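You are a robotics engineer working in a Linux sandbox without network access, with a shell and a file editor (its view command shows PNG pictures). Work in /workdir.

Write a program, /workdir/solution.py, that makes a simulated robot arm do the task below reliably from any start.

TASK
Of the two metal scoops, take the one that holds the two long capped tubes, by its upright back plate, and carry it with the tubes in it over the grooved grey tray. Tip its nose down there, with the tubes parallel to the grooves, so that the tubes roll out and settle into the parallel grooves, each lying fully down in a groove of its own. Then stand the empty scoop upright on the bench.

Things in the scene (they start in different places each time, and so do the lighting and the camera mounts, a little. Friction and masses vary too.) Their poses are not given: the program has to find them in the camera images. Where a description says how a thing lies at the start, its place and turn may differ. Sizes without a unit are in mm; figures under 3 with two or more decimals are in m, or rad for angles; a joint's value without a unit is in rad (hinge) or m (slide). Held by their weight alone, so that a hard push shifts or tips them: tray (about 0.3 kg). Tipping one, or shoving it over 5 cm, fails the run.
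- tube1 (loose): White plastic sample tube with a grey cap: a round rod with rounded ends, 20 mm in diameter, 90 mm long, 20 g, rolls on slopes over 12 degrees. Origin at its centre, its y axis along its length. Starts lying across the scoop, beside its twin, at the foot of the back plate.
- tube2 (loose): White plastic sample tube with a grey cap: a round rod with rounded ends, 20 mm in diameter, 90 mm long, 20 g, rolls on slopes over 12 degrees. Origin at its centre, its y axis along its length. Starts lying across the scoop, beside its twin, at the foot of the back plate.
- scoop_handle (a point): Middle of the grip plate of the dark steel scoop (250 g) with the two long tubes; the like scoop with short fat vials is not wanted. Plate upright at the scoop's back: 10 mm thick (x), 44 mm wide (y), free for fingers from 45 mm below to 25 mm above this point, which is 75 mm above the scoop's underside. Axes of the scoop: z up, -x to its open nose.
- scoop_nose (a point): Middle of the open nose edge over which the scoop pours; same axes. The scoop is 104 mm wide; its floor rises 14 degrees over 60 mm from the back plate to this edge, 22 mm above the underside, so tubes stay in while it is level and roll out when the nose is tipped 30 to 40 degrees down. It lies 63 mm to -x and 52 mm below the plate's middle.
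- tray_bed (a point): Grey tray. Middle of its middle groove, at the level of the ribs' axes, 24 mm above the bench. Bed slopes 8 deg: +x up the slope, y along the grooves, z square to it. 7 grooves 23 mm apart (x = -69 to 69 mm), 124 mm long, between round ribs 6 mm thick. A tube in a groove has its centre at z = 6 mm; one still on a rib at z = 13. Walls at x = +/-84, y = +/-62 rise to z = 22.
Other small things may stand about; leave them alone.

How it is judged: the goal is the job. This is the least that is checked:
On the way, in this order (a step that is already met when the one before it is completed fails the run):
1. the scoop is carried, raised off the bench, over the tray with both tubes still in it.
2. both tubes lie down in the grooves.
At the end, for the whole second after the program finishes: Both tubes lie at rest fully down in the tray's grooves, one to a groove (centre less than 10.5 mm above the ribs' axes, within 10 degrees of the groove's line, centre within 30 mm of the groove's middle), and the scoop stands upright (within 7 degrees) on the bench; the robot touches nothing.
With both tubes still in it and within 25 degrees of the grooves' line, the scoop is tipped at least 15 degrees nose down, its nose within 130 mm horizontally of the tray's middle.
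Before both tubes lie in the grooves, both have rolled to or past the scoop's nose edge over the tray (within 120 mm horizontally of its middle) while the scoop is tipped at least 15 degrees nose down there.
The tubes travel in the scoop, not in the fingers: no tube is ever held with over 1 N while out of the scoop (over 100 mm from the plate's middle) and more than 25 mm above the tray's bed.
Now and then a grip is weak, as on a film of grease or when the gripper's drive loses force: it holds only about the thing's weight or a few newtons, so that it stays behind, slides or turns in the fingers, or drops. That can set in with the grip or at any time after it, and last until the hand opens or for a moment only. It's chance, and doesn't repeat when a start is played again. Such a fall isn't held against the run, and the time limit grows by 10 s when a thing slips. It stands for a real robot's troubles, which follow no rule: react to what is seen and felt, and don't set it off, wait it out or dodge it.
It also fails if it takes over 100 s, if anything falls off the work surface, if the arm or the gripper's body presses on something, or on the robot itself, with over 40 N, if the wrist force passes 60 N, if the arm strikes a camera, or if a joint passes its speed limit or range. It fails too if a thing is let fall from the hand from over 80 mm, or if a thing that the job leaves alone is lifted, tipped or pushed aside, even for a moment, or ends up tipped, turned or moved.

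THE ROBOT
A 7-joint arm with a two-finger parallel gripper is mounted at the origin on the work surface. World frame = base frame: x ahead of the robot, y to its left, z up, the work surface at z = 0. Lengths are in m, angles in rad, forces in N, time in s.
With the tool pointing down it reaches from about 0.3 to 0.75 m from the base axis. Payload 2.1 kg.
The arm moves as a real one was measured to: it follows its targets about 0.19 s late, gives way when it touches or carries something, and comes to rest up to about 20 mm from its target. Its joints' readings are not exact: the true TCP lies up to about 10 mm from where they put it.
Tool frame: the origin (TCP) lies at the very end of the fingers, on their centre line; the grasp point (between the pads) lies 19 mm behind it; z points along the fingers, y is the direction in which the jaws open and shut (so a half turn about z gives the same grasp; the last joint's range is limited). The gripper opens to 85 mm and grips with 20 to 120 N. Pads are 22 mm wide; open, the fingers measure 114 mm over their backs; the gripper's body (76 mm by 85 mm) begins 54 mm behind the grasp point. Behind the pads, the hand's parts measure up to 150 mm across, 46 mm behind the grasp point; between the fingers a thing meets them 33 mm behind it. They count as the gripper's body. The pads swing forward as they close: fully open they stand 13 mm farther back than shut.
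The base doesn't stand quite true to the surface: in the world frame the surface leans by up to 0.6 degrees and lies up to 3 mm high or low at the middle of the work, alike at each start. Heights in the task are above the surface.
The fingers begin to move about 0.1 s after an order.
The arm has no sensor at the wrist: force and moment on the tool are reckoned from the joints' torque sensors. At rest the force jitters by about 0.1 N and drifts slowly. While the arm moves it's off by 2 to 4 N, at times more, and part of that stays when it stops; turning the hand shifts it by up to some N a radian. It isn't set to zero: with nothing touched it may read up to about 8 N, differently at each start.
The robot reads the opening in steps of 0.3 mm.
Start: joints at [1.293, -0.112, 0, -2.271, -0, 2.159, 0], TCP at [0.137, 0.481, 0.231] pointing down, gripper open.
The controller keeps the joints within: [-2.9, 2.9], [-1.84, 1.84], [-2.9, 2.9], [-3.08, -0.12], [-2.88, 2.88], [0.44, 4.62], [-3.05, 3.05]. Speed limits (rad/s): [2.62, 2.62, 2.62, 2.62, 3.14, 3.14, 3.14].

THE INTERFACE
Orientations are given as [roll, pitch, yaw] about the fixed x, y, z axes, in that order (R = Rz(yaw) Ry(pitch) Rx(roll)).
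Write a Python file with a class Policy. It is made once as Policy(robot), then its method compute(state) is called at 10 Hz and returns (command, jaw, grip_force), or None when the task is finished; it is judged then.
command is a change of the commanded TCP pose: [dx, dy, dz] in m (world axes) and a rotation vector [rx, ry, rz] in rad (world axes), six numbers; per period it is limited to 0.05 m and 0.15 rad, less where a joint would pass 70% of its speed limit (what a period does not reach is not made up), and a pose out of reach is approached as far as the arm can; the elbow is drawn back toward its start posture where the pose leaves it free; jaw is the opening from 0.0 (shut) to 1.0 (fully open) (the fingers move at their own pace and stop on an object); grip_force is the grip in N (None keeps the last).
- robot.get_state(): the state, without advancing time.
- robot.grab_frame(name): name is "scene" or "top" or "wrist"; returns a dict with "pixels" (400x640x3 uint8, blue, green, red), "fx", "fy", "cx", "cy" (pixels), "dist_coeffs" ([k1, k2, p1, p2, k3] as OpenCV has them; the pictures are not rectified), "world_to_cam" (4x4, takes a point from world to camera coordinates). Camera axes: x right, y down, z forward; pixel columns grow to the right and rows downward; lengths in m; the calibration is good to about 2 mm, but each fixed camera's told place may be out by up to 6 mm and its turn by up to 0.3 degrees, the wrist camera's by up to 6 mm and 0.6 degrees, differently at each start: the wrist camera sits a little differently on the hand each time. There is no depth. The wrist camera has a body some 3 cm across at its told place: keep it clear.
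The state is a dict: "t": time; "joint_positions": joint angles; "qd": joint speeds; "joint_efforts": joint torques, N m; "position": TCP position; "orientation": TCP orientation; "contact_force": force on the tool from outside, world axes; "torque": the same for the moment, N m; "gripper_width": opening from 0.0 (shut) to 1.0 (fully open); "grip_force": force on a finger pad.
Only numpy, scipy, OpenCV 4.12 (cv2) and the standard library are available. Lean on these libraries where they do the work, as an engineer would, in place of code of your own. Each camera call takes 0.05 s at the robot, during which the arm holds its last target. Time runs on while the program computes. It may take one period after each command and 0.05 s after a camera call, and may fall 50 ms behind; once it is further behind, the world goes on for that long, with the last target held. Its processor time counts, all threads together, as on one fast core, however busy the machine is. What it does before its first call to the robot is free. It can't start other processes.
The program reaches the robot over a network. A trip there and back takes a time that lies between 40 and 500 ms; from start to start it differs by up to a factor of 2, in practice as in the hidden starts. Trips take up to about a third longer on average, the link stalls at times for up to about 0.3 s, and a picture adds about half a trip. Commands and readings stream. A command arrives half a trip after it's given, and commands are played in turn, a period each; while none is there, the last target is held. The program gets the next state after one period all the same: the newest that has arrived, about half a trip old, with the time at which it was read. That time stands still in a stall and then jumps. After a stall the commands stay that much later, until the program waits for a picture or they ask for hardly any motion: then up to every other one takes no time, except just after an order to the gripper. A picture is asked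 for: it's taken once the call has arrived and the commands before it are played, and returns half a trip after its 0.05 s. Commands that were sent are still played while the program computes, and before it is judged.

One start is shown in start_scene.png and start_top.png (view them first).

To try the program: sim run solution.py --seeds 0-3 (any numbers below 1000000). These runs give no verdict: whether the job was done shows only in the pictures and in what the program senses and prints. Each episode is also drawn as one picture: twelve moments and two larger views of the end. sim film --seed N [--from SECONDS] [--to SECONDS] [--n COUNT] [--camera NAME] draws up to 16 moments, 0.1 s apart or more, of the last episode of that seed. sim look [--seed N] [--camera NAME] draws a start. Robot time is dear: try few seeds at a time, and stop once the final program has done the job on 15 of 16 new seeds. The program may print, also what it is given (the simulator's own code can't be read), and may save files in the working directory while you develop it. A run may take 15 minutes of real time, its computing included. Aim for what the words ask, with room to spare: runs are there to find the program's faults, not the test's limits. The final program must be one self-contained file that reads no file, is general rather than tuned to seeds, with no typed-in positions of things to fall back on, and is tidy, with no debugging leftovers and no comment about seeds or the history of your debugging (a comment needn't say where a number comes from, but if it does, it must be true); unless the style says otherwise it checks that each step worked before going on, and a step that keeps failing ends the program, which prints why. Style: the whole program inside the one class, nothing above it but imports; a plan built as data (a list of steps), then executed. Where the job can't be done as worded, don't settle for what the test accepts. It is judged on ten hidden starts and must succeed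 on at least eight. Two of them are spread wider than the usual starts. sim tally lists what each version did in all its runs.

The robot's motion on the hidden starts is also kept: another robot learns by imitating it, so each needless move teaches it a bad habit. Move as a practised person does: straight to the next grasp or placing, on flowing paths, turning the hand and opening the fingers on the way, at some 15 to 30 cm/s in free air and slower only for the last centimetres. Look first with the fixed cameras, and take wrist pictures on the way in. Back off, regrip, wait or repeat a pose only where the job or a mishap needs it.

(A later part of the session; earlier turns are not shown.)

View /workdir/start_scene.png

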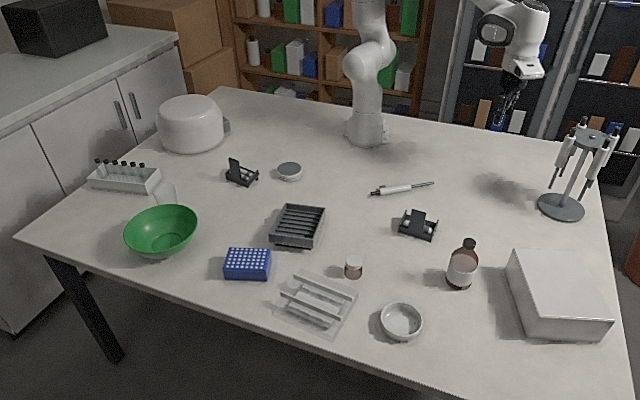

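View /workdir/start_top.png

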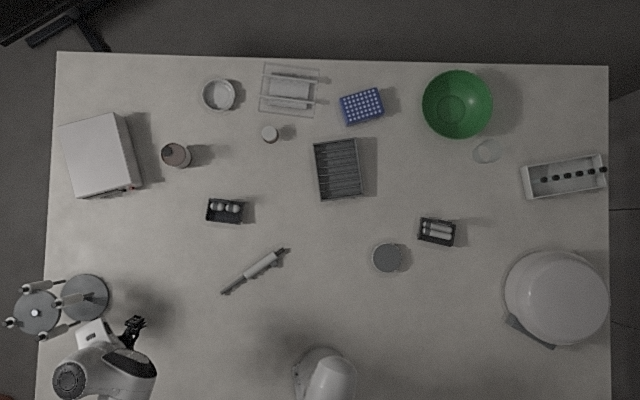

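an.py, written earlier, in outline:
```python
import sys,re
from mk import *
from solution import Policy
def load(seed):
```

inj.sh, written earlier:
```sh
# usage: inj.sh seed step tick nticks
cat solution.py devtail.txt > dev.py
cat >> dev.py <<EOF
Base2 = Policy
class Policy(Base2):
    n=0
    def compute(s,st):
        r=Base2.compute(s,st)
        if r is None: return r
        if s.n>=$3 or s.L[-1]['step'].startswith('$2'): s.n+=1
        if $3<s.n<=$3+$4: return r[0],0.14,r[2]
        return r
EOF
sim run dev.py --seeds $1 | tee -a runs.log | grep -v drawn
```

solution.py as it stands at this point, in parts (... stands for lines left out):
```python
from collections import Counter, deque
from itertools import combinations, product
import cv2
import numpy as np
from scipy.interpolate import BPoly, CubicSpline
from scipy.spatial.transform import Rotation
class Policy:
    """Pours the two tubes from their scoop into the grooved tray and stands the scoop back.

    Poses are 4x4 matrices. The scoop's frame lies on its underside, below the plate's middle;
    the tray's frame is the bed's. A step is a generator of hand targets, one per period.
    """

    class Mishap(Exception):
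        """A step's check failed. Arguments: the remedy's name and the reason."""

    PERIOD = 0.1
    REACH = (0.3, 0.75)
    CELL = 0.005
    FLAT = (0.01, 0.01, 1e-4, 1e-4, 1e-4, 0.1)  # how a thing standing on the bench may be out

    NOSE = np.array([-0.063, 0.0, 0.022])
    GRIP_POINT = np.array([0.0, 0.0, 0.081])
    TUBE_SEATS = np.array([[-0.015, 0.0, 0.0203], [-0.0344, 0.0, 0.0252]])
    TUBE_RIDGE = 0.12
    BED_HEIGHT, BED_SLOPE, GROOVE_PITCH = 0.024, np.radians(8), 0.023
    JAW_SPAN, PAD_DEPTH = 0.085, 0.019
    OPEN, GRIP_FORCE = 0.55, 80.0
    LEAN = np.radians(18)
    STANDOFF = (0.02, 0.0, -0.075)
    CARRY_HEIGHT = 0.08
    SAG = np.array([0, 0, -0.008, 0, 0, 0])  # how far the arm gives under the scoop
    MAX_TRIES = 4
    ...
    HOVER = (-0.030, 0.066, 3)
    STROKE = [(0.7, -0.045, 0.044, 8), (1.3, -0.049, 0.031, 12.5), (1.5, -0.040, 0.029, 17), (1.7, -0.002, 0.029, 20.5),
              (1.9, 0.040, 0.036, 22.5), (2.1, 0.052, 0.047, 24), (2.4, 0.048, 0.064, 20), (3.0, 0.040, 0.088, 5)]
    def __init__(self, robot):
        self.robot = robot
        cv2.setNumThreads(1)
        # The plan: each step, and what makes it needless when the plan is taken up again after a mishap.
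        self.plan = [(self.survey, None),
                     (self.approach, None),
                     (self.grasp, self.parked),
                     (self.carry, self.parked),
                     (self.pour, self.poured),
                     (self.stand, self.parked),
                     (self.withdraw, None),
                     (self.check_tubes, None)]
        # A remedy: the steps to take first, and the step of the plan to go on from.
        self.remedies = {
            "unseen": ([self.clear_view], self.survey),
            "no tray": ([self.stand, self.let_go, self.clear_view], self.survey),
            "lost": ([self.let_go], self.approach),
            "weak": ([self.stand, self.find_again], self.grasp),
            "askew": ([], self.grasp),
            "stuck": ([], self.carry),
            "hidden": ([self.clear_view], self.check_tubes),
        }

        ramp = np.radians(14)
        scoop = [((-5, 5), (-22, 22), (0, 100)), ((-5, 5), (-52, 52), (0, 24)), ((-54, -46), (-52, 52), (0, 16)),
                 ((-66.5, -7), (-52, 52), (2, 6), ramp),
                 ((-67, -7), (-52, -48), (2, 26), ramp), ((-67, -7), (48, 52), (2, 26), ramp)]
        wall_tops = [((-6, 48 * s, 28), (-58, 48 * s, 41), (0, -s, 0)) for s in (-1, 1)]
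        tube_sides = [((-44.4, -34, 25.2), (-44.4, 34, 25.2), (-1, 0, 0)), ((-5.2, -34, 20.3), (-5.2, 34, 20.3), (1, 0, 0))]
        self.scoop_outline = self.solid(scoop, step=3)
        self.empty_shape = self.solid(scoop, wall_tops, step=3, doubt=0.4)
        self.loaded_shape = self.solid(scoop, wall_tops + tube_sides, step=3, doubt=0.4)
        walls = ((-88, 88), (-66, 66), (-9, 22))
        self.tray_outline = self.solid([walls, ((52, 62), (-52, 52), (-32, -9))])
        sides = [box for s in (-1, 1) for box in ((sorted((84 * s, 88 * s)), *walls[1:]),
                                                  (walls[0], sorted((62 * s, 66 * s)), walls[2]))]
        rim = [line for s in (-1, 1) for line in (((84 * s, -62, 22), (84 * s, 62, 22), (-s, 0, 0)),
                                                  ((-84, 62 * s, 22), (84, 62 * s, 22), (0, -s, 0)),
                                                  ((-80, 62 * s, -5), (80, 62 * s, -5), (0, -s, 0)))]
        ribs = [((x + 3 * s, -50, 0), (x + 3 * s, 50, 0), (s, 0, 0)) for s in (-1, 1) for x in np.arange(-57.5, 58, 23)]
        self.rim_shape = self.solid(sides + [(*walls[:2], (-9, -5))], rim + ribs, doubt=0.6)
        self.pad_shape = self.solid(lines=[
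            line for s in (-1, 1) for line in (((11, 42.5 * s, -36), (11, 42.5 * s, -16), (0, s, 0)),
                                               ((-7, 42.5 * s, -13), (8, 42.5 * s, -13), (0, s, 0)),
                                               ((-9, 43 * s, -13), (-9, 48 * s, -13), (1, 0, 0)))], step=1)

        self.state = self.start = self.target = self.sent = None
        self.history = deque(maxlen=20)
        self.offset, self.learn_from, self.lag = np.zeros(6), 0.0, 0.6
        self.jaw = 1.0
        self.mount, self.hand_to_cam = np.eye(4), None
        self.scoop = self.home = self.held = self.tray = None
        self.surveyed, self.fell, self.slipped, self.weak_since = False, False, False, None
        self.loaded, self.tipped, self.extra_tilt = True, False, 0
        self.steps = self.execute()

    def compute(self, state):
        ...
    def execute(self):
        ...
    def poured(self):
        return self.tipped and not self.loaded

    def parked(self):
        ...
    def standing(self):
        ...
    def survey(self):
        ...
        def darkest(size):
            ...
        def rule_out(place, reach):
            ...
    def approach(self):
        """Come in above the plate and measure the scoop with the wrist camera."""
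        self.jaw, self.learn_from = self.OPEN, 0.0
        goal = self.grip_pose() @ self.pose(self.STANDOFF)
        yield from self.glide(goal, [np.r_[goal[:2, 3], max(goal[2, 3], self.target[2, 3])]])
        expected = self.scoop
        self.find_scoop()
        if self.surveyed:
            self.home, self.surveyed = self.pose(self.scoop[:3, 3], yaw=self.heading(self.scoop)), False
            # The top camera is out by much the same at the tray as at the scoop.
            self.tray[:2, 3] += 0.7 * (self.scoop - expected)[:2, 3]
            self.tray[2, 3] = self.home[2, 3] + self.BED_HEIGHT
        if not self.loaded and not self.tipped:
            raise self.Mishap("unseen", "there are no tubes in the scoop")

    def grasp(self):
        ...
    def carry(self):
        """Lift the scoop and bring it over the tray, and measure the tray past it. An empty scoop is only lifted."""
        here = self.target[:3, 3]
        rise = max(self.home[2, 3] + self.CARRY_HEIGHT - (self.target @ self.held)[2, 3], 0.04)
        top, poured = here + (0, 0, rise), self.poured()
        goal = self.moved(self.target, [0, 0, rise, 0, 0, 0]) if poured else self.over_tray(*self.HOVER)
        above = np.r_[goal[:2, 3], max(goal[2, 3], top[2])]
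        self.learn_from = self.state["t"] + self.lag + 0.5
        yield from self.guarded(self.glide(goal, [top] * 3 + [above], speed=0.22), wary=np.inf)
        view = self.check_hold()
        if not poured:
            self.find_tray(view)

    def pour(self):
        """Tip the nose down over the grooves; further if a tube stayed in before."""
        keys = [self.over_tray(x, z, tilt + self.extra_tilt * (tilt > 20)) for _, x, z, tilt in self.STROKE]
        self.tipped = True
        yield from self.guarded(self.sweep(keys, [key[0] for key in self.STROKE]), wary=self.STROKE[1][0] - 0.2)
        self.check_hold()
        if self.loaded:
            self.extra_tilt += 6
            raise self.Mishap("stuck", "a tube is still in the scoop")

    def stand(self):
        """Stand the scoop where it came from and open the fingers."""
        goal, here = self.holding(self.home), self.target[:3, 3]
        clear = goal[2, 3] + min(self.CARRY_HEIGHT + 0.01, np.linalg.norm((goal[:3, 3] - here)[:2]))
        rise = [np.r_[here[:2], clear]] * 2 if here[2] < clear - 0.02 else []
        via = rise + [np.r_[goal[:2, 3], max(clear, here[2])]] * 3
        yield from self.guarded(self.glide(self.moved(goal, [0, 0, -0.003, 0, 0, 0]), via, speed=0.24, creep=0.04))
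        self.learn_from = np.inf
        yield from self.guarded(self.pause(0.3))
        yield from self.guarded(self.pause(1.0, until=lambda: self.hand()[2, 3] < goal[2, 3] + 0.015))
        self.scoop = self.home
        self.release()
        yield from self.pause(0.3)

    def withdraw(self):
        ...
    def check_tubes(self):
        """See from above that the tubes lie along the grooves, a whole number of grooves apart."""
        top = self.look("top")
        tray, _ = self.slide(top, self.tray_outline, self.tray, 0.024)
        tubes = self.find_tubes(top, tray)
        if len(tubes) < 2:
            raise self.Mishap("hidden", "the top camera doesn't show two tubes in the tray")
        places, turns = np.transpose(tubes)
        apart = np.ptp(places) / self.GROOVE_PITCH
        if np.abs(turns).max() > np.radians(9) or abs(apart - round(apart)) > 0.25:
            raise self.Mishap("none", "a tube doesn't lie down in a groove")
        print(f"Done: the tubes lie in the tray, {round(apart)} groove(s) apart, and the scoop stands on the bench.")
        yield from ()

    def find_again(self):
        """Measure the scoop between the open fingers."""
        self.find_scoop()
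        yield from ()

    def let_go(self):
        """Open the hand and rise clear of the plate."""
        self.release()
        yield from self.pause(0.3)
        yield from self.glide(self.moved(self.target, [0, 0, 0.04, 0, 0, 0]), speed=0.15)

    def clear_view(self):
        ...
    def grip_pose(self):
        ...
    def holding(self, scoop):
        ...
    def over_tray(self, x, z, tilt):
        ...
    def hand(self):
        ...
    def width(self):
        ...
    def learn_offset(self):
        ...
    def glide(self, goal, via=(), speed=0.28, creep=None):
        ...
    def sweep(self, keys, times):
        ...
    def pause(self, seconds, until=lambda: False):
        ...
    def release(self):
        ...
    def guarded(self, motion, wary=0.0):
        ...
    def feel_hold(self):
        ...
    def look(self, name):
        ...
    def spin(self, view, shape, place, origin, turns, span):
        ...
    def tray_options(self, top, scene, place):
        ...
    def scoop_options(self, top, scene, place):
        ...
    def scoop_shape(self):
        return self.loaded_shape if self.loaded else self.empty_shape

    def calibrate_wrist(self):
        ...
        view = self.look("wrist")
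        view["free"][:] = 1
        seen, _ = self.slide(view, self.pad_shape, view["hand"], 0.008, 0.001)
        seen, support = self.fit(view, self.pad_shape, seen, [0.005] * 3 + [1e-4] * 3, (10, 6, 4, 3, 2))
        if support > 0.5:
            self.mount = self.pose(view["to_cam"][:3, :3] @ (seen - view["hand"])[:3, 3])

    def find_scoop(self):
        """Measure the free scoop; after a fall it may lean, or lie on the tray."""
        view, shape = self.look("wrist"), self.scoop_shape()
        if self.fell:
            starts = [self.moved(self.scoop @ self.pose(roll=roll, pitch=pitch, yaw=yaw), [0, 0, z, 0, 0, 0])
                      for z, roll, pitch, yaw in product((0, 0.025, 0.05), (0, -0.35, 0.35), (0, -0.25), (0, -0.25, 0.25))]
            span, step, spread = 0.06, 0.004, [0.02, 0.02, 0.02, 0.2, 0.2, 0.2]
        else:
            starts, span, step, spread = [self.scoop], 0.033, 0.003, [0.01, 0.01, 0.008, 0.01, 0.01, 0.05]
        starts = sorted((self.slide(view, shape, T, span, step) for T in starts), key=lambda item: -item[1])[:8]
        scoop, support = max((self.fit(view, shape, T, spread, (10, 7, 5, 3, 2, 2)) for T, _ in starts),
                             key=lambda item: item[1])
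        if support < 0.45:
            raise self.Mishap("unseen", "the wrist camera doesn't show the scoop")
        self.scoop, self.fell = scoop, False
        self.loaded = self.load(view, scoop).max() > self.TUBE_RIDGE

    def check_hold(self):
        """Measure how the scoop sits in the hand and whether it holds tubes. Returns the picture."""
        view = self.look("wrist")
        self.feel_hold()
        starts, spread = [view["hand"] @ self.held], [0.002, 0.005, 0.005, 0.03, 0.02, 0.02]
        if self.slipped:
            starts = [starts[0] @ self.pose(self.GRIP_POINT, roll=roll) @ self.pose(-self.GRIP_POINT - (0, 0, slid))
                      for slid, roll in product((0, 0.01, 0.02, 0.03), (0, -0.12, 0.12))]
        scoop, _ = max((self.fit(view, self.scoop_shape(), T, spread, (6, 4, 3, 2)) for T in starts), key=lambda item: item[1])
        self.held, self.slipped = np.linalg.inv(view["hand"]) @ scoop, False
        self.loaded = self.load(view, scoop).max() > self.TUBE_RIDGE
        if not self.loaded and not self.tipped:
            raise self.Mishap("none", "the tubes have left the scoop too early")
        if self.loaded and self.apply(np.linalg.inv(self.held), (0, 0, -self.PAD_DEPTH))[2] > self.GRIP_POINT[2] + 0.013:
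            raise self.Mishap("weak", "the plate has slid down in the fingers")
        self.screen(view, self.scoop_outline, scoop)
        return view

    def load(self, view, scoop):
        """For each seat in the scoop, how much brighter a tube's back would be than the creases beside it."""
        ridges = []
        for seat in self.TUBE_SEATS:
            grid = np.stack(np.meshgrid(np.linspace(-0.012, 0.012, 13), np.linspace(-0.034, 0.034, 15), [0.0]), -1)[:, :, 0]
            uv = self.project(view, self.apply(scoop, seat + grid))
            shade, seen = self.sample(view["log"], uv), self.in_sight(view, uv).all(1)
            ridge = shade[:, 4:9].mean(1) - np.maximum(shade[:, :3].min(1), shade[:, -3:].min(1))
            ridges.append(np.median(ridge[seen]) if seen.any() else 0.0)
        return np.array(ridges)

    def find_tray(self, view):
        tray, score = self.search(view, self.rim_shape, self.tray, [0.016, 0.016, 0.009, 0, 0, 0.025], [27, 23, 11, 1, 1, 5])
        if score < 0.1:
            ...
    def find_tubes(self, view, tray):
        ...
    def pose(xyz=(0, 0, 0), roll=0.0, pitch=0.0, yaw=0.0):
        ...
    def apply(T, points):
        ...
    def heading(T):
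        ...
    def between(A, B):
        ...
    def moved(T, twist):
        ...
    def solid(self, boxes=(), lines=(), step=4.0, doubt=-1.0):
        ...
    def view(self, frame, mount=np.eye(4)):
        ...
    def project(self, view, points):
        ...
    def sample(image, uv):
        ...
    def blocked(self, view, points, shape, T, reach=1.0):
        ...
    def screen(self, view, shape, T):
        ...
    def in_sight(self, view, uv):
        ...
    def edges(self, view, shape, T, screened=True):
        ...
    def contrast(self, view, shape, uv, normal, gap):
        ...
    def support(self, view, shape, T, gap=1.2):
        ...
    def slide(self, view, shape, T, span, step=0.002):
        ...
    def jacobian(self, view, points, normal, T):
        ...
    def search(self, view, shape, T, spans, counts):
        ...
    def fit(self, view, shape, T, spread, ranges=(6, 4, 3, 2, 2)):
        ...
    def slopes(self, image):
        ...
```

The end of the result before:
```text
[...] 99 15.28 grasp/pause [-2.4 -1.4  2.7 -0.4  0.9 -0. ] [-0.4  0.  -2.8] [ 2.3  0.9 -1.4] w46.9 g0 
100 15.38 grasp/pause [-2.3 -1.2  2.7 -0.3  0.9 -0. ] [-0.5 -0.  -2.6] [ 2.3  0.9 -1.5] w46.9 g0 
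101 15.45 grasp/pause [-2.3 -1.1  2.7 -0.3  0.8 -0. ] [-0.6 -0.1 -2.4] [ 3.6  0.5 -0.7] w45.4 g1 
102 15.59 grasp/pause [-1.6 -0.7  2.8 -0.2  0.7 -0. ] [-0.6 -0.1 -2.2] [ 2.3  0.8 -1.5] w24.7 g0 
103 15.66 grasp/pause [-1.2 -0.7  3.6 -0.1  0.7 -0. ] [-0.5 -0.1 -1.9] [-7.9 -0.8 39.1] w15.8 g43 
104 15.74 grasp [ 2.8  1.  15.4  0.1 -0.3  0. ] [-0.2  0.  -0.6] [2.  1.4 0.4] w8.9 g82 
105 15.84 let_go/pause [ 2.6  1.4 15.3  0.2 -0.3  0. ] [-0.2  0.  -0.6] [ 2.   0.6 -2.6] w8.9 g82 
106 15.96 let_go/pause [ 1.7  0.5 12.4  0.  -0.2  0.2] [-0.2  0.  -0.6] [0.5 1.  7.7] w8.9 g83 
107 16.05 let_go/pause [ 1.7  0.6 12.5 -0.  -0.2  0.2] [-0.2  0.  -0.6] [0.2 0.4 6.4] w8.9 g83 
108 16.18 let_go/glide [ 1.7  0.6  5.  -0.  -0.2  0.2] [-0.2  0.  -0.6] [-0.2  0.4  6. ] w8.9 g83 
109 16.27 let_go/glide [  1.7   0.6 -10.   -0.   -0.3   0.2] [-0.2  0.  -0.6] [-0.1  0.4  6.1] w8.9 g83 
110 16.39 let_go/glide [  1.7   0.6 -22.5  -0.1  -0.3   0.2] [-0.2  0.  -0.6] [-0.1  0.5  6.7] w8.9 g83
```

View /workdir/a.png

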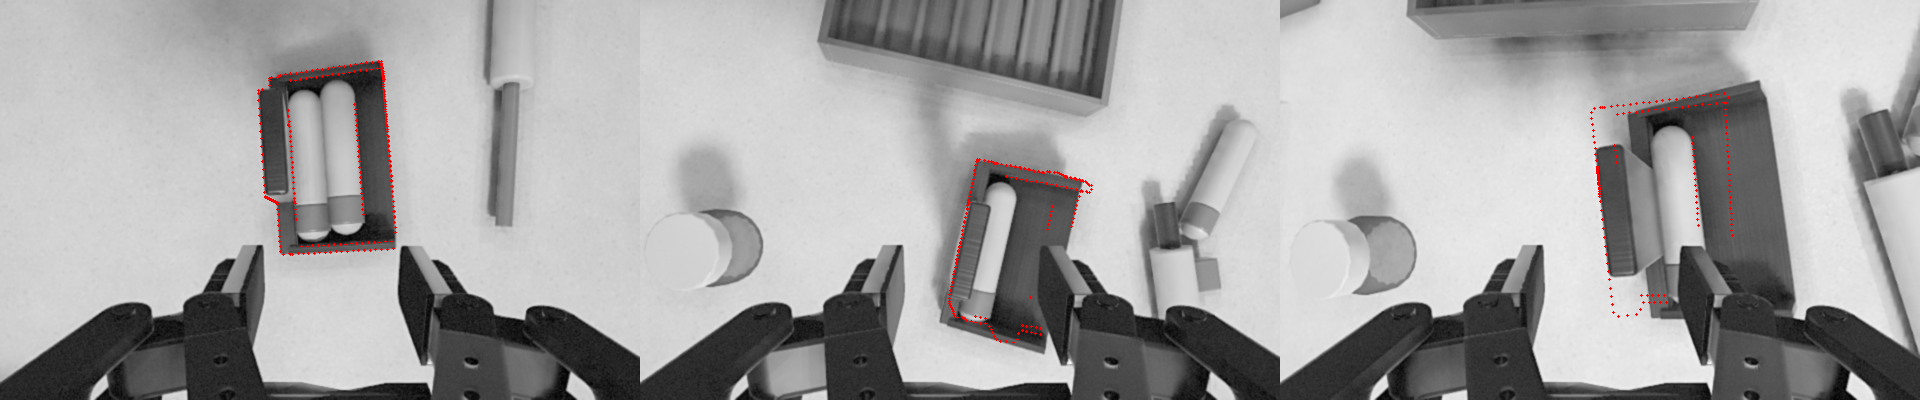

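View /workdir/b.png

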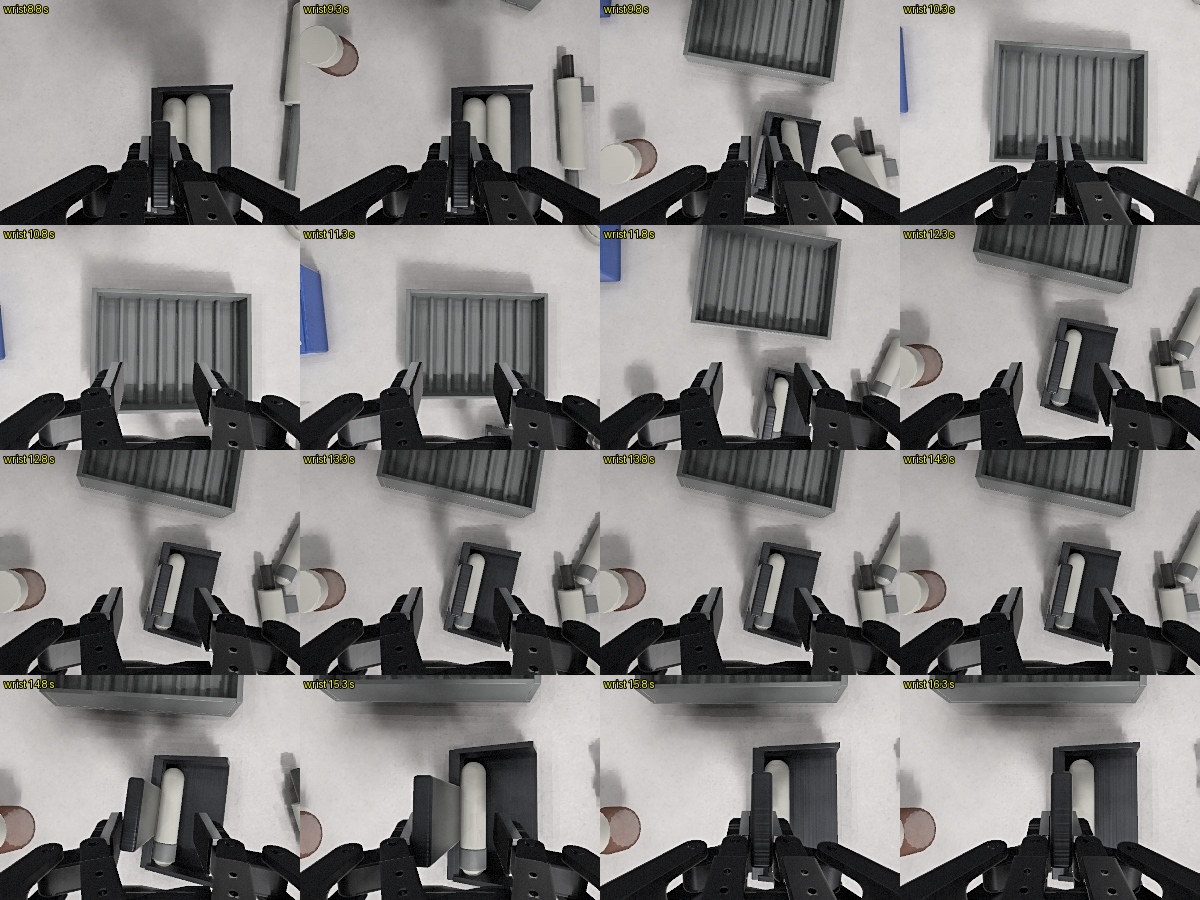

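```bash
cd /workdir && python3 - <<'E'
t=open('solution.py').read()
def rep(a,b):
    global t
    assert t.count(a)==1,a
    t=t.replace(a,b)
def block(a,b,new):
    global t
    i=t.index(a);j=t.index(b,i);t=t[:i]+new+t[j:]
block("    def find_scoop(self):","    def load(self",'''    def find_scoop(self):
        """Measure the free scoop. After a fall it may have turned, and may lean or stand in the tray."""
        view, shape = self.look("wrist"), self.scoop_shape()

        def best(starts, span, step, spread):
            starts = sorted((self.slide(view, shape, T, span, step) for T in starts), key=lambda item: -item[1])[:6]
            return max((self.fit(view, shape, T, spread, (10, 7, 5, 3, 2, 2)) for T, _ in starts), key=lambda item: item[1])

        upright = [0.01, 0.01, 0.008, 0.01, 0.01, 0.05]
        if self.fell:
            scoop, support = best([self.scoop @ self.pose(yaw=yaw) for yaw in np.linspace(-0.6, 0.6, 13)], 0.07, 0.004, upright)
            if support < 0.7:
                starts = [self.scoop @ self.pose((0, 0, z), *turn) for z in (0.015, 0.03, 0.045)
                          for turn in product((-0.3, 0, 0.3), (-0.14, 0.1), (-0.2, 0, 0.2))]
                leaning, fit = best(starts, 0.05, 0.004, [0.02, 0.02, 0.02, 0.1, 0.1, 0.1])
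                if fit > support + 0.1:
                    scoop, support = leaning, fit
        else:
            scoop, support = best([self.scoop], 0.033, 0.003, upright)
        if support < 0.45:
            raise self.Mishap("unseen", "the wrist camera doesn't show the scoop")
        self.scoop, self.fell = scoop, False
        self.count_tubes(view, scoop)

    def find_hold(self):
        """Measure how the scoop sits in the hand. Returns the picture, with the scoop masked."""
        view = self.look("wrist")
        self.feel_hold()
        starts, spread = [view["hand"] @ self.held], [0.002, 0.005, 0.005, 0.03, 0.02, 0.02]
        if self.slipped:
            starts = [starts[0] @ self.pose(self.GRIP_POINT, roll=roll) @ self.pose(-self.GRIP_POINT - (0, 0, slid))
                      for slid, roll in product(np.linspace(0, 0.04, 6), (0, -0.12, 0.12))]
        scoop, _ = max((self.fit(view, self.scoop_shape(), T, spread, (6, 4, 3, 2)) for T in starts), key=lambda item: item[1])
        self.held, self.slipped = np.linalg.inv(view["hand"]) @ scoop, False
        self.count_tubes(view, scoop)
        self.screen(view, self.scoop_outline, scoop)
        return view

    def count_tubes(self, view, scoop):
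        """A tube can lie on the front seat only against one on the back seat."""
        back, front = self.load(view, scoop) > self.TUBE_RIDGE
        self.tubes = 2 if front else int(back)

''')
rep("self.loaded, self.tipped, self.extra_tilt = True, False, 0","self.tubes, self.tipped, self.extra_tilt = 2, False, 0")
rep("return self.tipped and not self.loaded","return self.tipped and not self.tubes")
rep("self.loaded_shape if self.loaded else","self.loaded_shape if self.tubes == 2 else")
rep("        expected = self.scoop\n        self.find_scoop()\n","        expected = self.scoop\n        self.find_scoop()\n        if self.tubes < 2 and not self.tipped:\n            raise self.Mishap(\"unseen\" if self.surveyed else None, \"the scoop doesn't hold both tubes\")\n")
rep('''        if not self.loaded and not self.tipped:
            raise self.Mishap("unseen", "there are no tubes in the scoop")
''','')
rep('''        view = self.check_hold()
        if not poured:
            self.find_tray(view)
''','''        view = self.find_hold()
        if poured:
            return
        if self.tubes < 2 and not self.tipped:
            raise self.Mishap(None, "a tube has left the scoop on the way")
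        if self.apply(np.linalg.inv(self.held), (0, 0, -self.PAD_DEPTH))[2] > self.GRIP_POINT[2] + 0.013:
            raise self.Mishap("slid", "the plate has slid down in the fingers")
        self.find_tray(view)
''')
rep("        self.check_hold()\n        if self.loaded:","        self.find_hold()\n        if self.tubes:")
rep('Mishap("none",','Mishap(None,')
rep('''            "weak": ([self.stand, self.find_again], self.grasp),
''','''            "weak": ([self.look_again, self.stand, self.look_again], self.grasp),
            "slid": ([self.stand, self.look_again], self.grasp),
''')
block("    def find_again","    def let_go",'''    def look_again(self):
        """Measure the scoop between the open fingers; or in them, if it has a way to go to its place."""
        if self.held is None:
            self.find_scoop()
        elif np.linalg.norm((self.target @ self.held - self.home)[:2, 3]) > 0.04:
            self.find_hold()
        yield from ()

''')
rep("rise = [np.r_[here[:2], clear]] * 2 if","rise = [np.r_[here[:2], clear]] * 3 if")
rep("Arguments: the remedy's name and the reason.","Arguments: the remedy's name (None if there is none) and the reason.")
open('solution.py','w').write(t)
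E
cat > t12.py <<'E'
from an import *
ims=[]
for seed,idx in eval(sys.argv[1]):
    L,F,fits=load(seed);W=[i for i,f in enumerate(F) if f[0]=='wrist' and f[1]>0];fi=W[idx];k=F[fi][1]
    v=getview(L,F,fits,fi);s.look=lambda n:v;s.fell=True;s.tubes=2 if idx<3 else 0
    j=max(i for i in range(k) if L[i]['held'] is not None);st=L[j+1]['st'];T=s.pose(st['position'],*st['orientation'])@L[j]['held']
    z=[x for x in fits if x[0]==W[0]][-1][3][2,3];s.scoop=s.pose((*T[:2,3],z),yaw=s.heading(T));print(show(s.scoop))
    log=[];s.fit=lambda *a:(lambda r:(log.append(round(float(r[1]),2)),r)[1])(Policy.fit(s,*a))
    t=time.time();s.find_scoop();print(show(s.scoop),s.tubes,log,time.time()-t);ims.append(draw(s,v,[(s.scoop_shape(),s.scoop)],box=1,size=(640,400)))
sheet(ims,3)
E
python3 t12.py "[(17,1),(19,3)]"
sh inj.sh 18 pour 2 3; python3 an.py n 18; sh inj.sh 16 pour 2 8; cp a.png b.png; python3 an.py n 16
```

View /workdir/b.png

View /workdir/a.png

```text
[528.51 115.31   8.11   0.     0.     3.35]
[516.66 146.72  -1.67   0.05   0.7   -7.11] 1 [0.74, 0.74, 0.64, 0.72, 0.31, 0.3] 0.8421244621276855
[583.92 251.92   9.75   0.     0.     1.65]
[573.41 240.87   4.38   0.09  -0.1   24.06] 0 [0.86, 0.87, 0.86, 0.64, 0.86, 0.3] 0.9420087337493896
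seed 18: ran (51.21 s, 1.69 s of it while the program computed)
  peaks (forces smoothed over 0.04 s; joint_speed as a share of its limit): {'wrist_N': 18.82, 'joint_speed': 0.35}
  printed:
    11.5 s, pour: the grip has gone weak
    21.3 s, carry: the wrist camera doesn't show the tray
    35.0 s, carry: the grip has gone weak
    Done: the tubes lie in the tray, 1 groove(s) apart, and the scoop stands on the bench.
    LOG 28280
1 run
seed 18 lag 0.7189333333333325
  approach/glide loaded_shape 0.73 [611.03 373.62   1.76   0.04   0.32  15.88] inhand [  -5.35    6.44  136.96 -162.57   -0.1    89.21]
  carry/guarded loaded_shape 0.59 [554.31  19.18  70.07   0.1   -1.05 -12.63] inhand [  27.13   -0.82   56.87 -161.72   -0.79   89.88]
  carry/guarded rim_shape 0.56 [536.25  21.51  28.45   0.    -8.   -13.99] inhand [  38.37  -20.29   96.34 -161.78    5.39   93.35]
  pour/guarded loaded_shape 0.51 [560.01  13.95  57.26  -0.52  -9.82 -13.55] inhand [  27.21    1.14   66.45 -162.18   -0.43   90.27]
  stand/pause empty_shape 0.85 [605.06 375.23   8.68  -0.04   0.31  15.99] inhand [  35.26    2.18   66.47 -162.02    0.08   89.72]
  carry/guarded loaded_shape 0.91 [559.61  21.85  71.82  -0.05  -0.97 -13.09] inhand [  26.56   -0.47   49.51 -161.96   -0.25   89.88]
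  approach/glide loaded_shape 0.93 [612.72 369.1   10.73  -0.    -0.81  14.85] inhand [  -7.22   11.25  123.47 -162.93    1.54   88.12]
  stand/pause loaded_shape 0.81 [609.7  364.43   9.57   0.05   0.03  14.13] inhand [  24.3    -0.73   58.93 -161.55   -0.03   90.61]
  carry/guarded loaded_shape 0.75 [567.38  93.29  82.57  -0.47  -0.83 -10.09] inhand [  23.93   -0.59   57.16 -161.99   -0.79   90.  ]
  carry/guarded rim_shape 0.57 [548.58  93.85  29.29  -0.1   -8.01 -10.73] inhand [  38.13  -20.67  108.03 -161.54    5.82   92.88]
  pour/guarded loaded_shape 0.67 [634.74  73.84 108.2    0.61  -9.71 -11.39] inhand [  24.34   -0.78   58.52 -161.8    -0.88   89.86]
  withdraw/glide empty_shape 0.82 [612.46 364.72  10.71  -0.04  -0.11  14.1 ] inhand [   6.13   -9.61  122.36 -162.48   -0.73   90.69]
seed 16: ran (94.77 s, 11.33 s of it while the program computed)
  peaks (forces smoothed over 0.04 s; joint_speed as a share of its limit): {'wrist_N': 15.04, 'joint_speed': 0.35}
  printed:
    11.7 s, pour: the grip has gone weak
    13.2 s, stand: the scoop has slid out of the fingers
    18.5 s, grasp: the plate isn't between the fingers
    20.2 s, approach: the wrist camera doesn't show the scoop
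    34.2 s, carry: the wrist camera doesn't show the tray
    52.1 s, carry: the wrist camera doesn't show the tray
    70.3 s, carry: the wrist camera doesn't show the tray
    88.8 s, carry: the wrist camera doesn't show the tray
    Giving up: the wrist camera doesn't show the tray
    LOG 70222
1 run
seed 16 lag 0.707800000000004
  approach/glide loaded_shape 0.81 [ 481.66 -195.28    2.9     0.39   -0.34   38.68] inhand [  -8.83   13.78  149.13 -162.63    0.05   87.12]
  carry/guarded loaded_shape 0.62 [500.83  10.02  76.79   0.08  -3.78  -0.89] inhand [  23.61   -0.81   60.96 -161.74   -0.06   90.04]
  carry/guarded rim_shape 0.69 [486.14  22.94  28.42   0.01  -8.01  -4.84] inhand [  50.44  -18.87  101.9  -162.1     2.75   95.09]
  pour/guarded loaded_shape 0.71 [514.16  13.06  23.72  -0.58  -7.37  -5.2 ] inhand [  36.4    -5.78  104.14 -161.57   -1.11   89.98]
  approach/glide empty_shape 0.77 [541.21  36.76  18.99  14.25  -8.43  -5.25] inhand [  31.85   38.49  124.21 -147.74    6.01   95.93]
  approach/glide empty_shape 0.40 [570.1   13.85  17.64  14.29  -8.44  -5.18] inhand [   8.38   21.59  108.77 -159.49   -0.81   89.79]
  approach/glide empty_shape 0.63 [574.62 256.04   0.17  -0.03   0.44   0.9 ] inhand [   8.67   22.8   140.54 -162.48    0.52   88.31]
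  carry/guarded empty_shape 0.64 [501.29  -0.09  76.86  -0.19  -2.29  -7.25] inhand [  21.13   -0.72   52.46 -161.95   -0.04   89.87]
  approach/glide empty_shape 0.76 [575.13 250.61   9.19   0.07  -0.72   1.1 ] inhand [  13.54   21.72  130.94 -162.55    1.59   88.71]
  carry/guarded empty_shape 0.63 [486.37 -58.4   78.57   0.18  -2.12  -8.73] inhand [  25.34   -0.72   58.85 -161.75   -0.22   89.93]
  approach/glide empty_shape 0.60 [571.47 241.3   -0.04  -0.04   0.41   1.2 ] inhand [  11.58   25.32  142.33 -162.77    0.49   88.48]
  carry/guarded empty_shape 0.64 [ 467.18 -124.24   70.5     0.06   -2.61   -8.91] inhand [  24.68    0.7    59.33 -162.32    0.37   89.51]
  approach/glide empty_shape 0.72 [568.47 234.96   8.43   0.03  -0.69   0.37] inhand [  12.64   24.79  133.23 -162.63    1.64   88.7 ]
  carry/guarded empty_shape 0.58 [ 451.86 -183.78   83.83    0.16   -2.61  -10.36] inhand [  23.35    1.34   53.44 -162.37    0.34   89.44]
```

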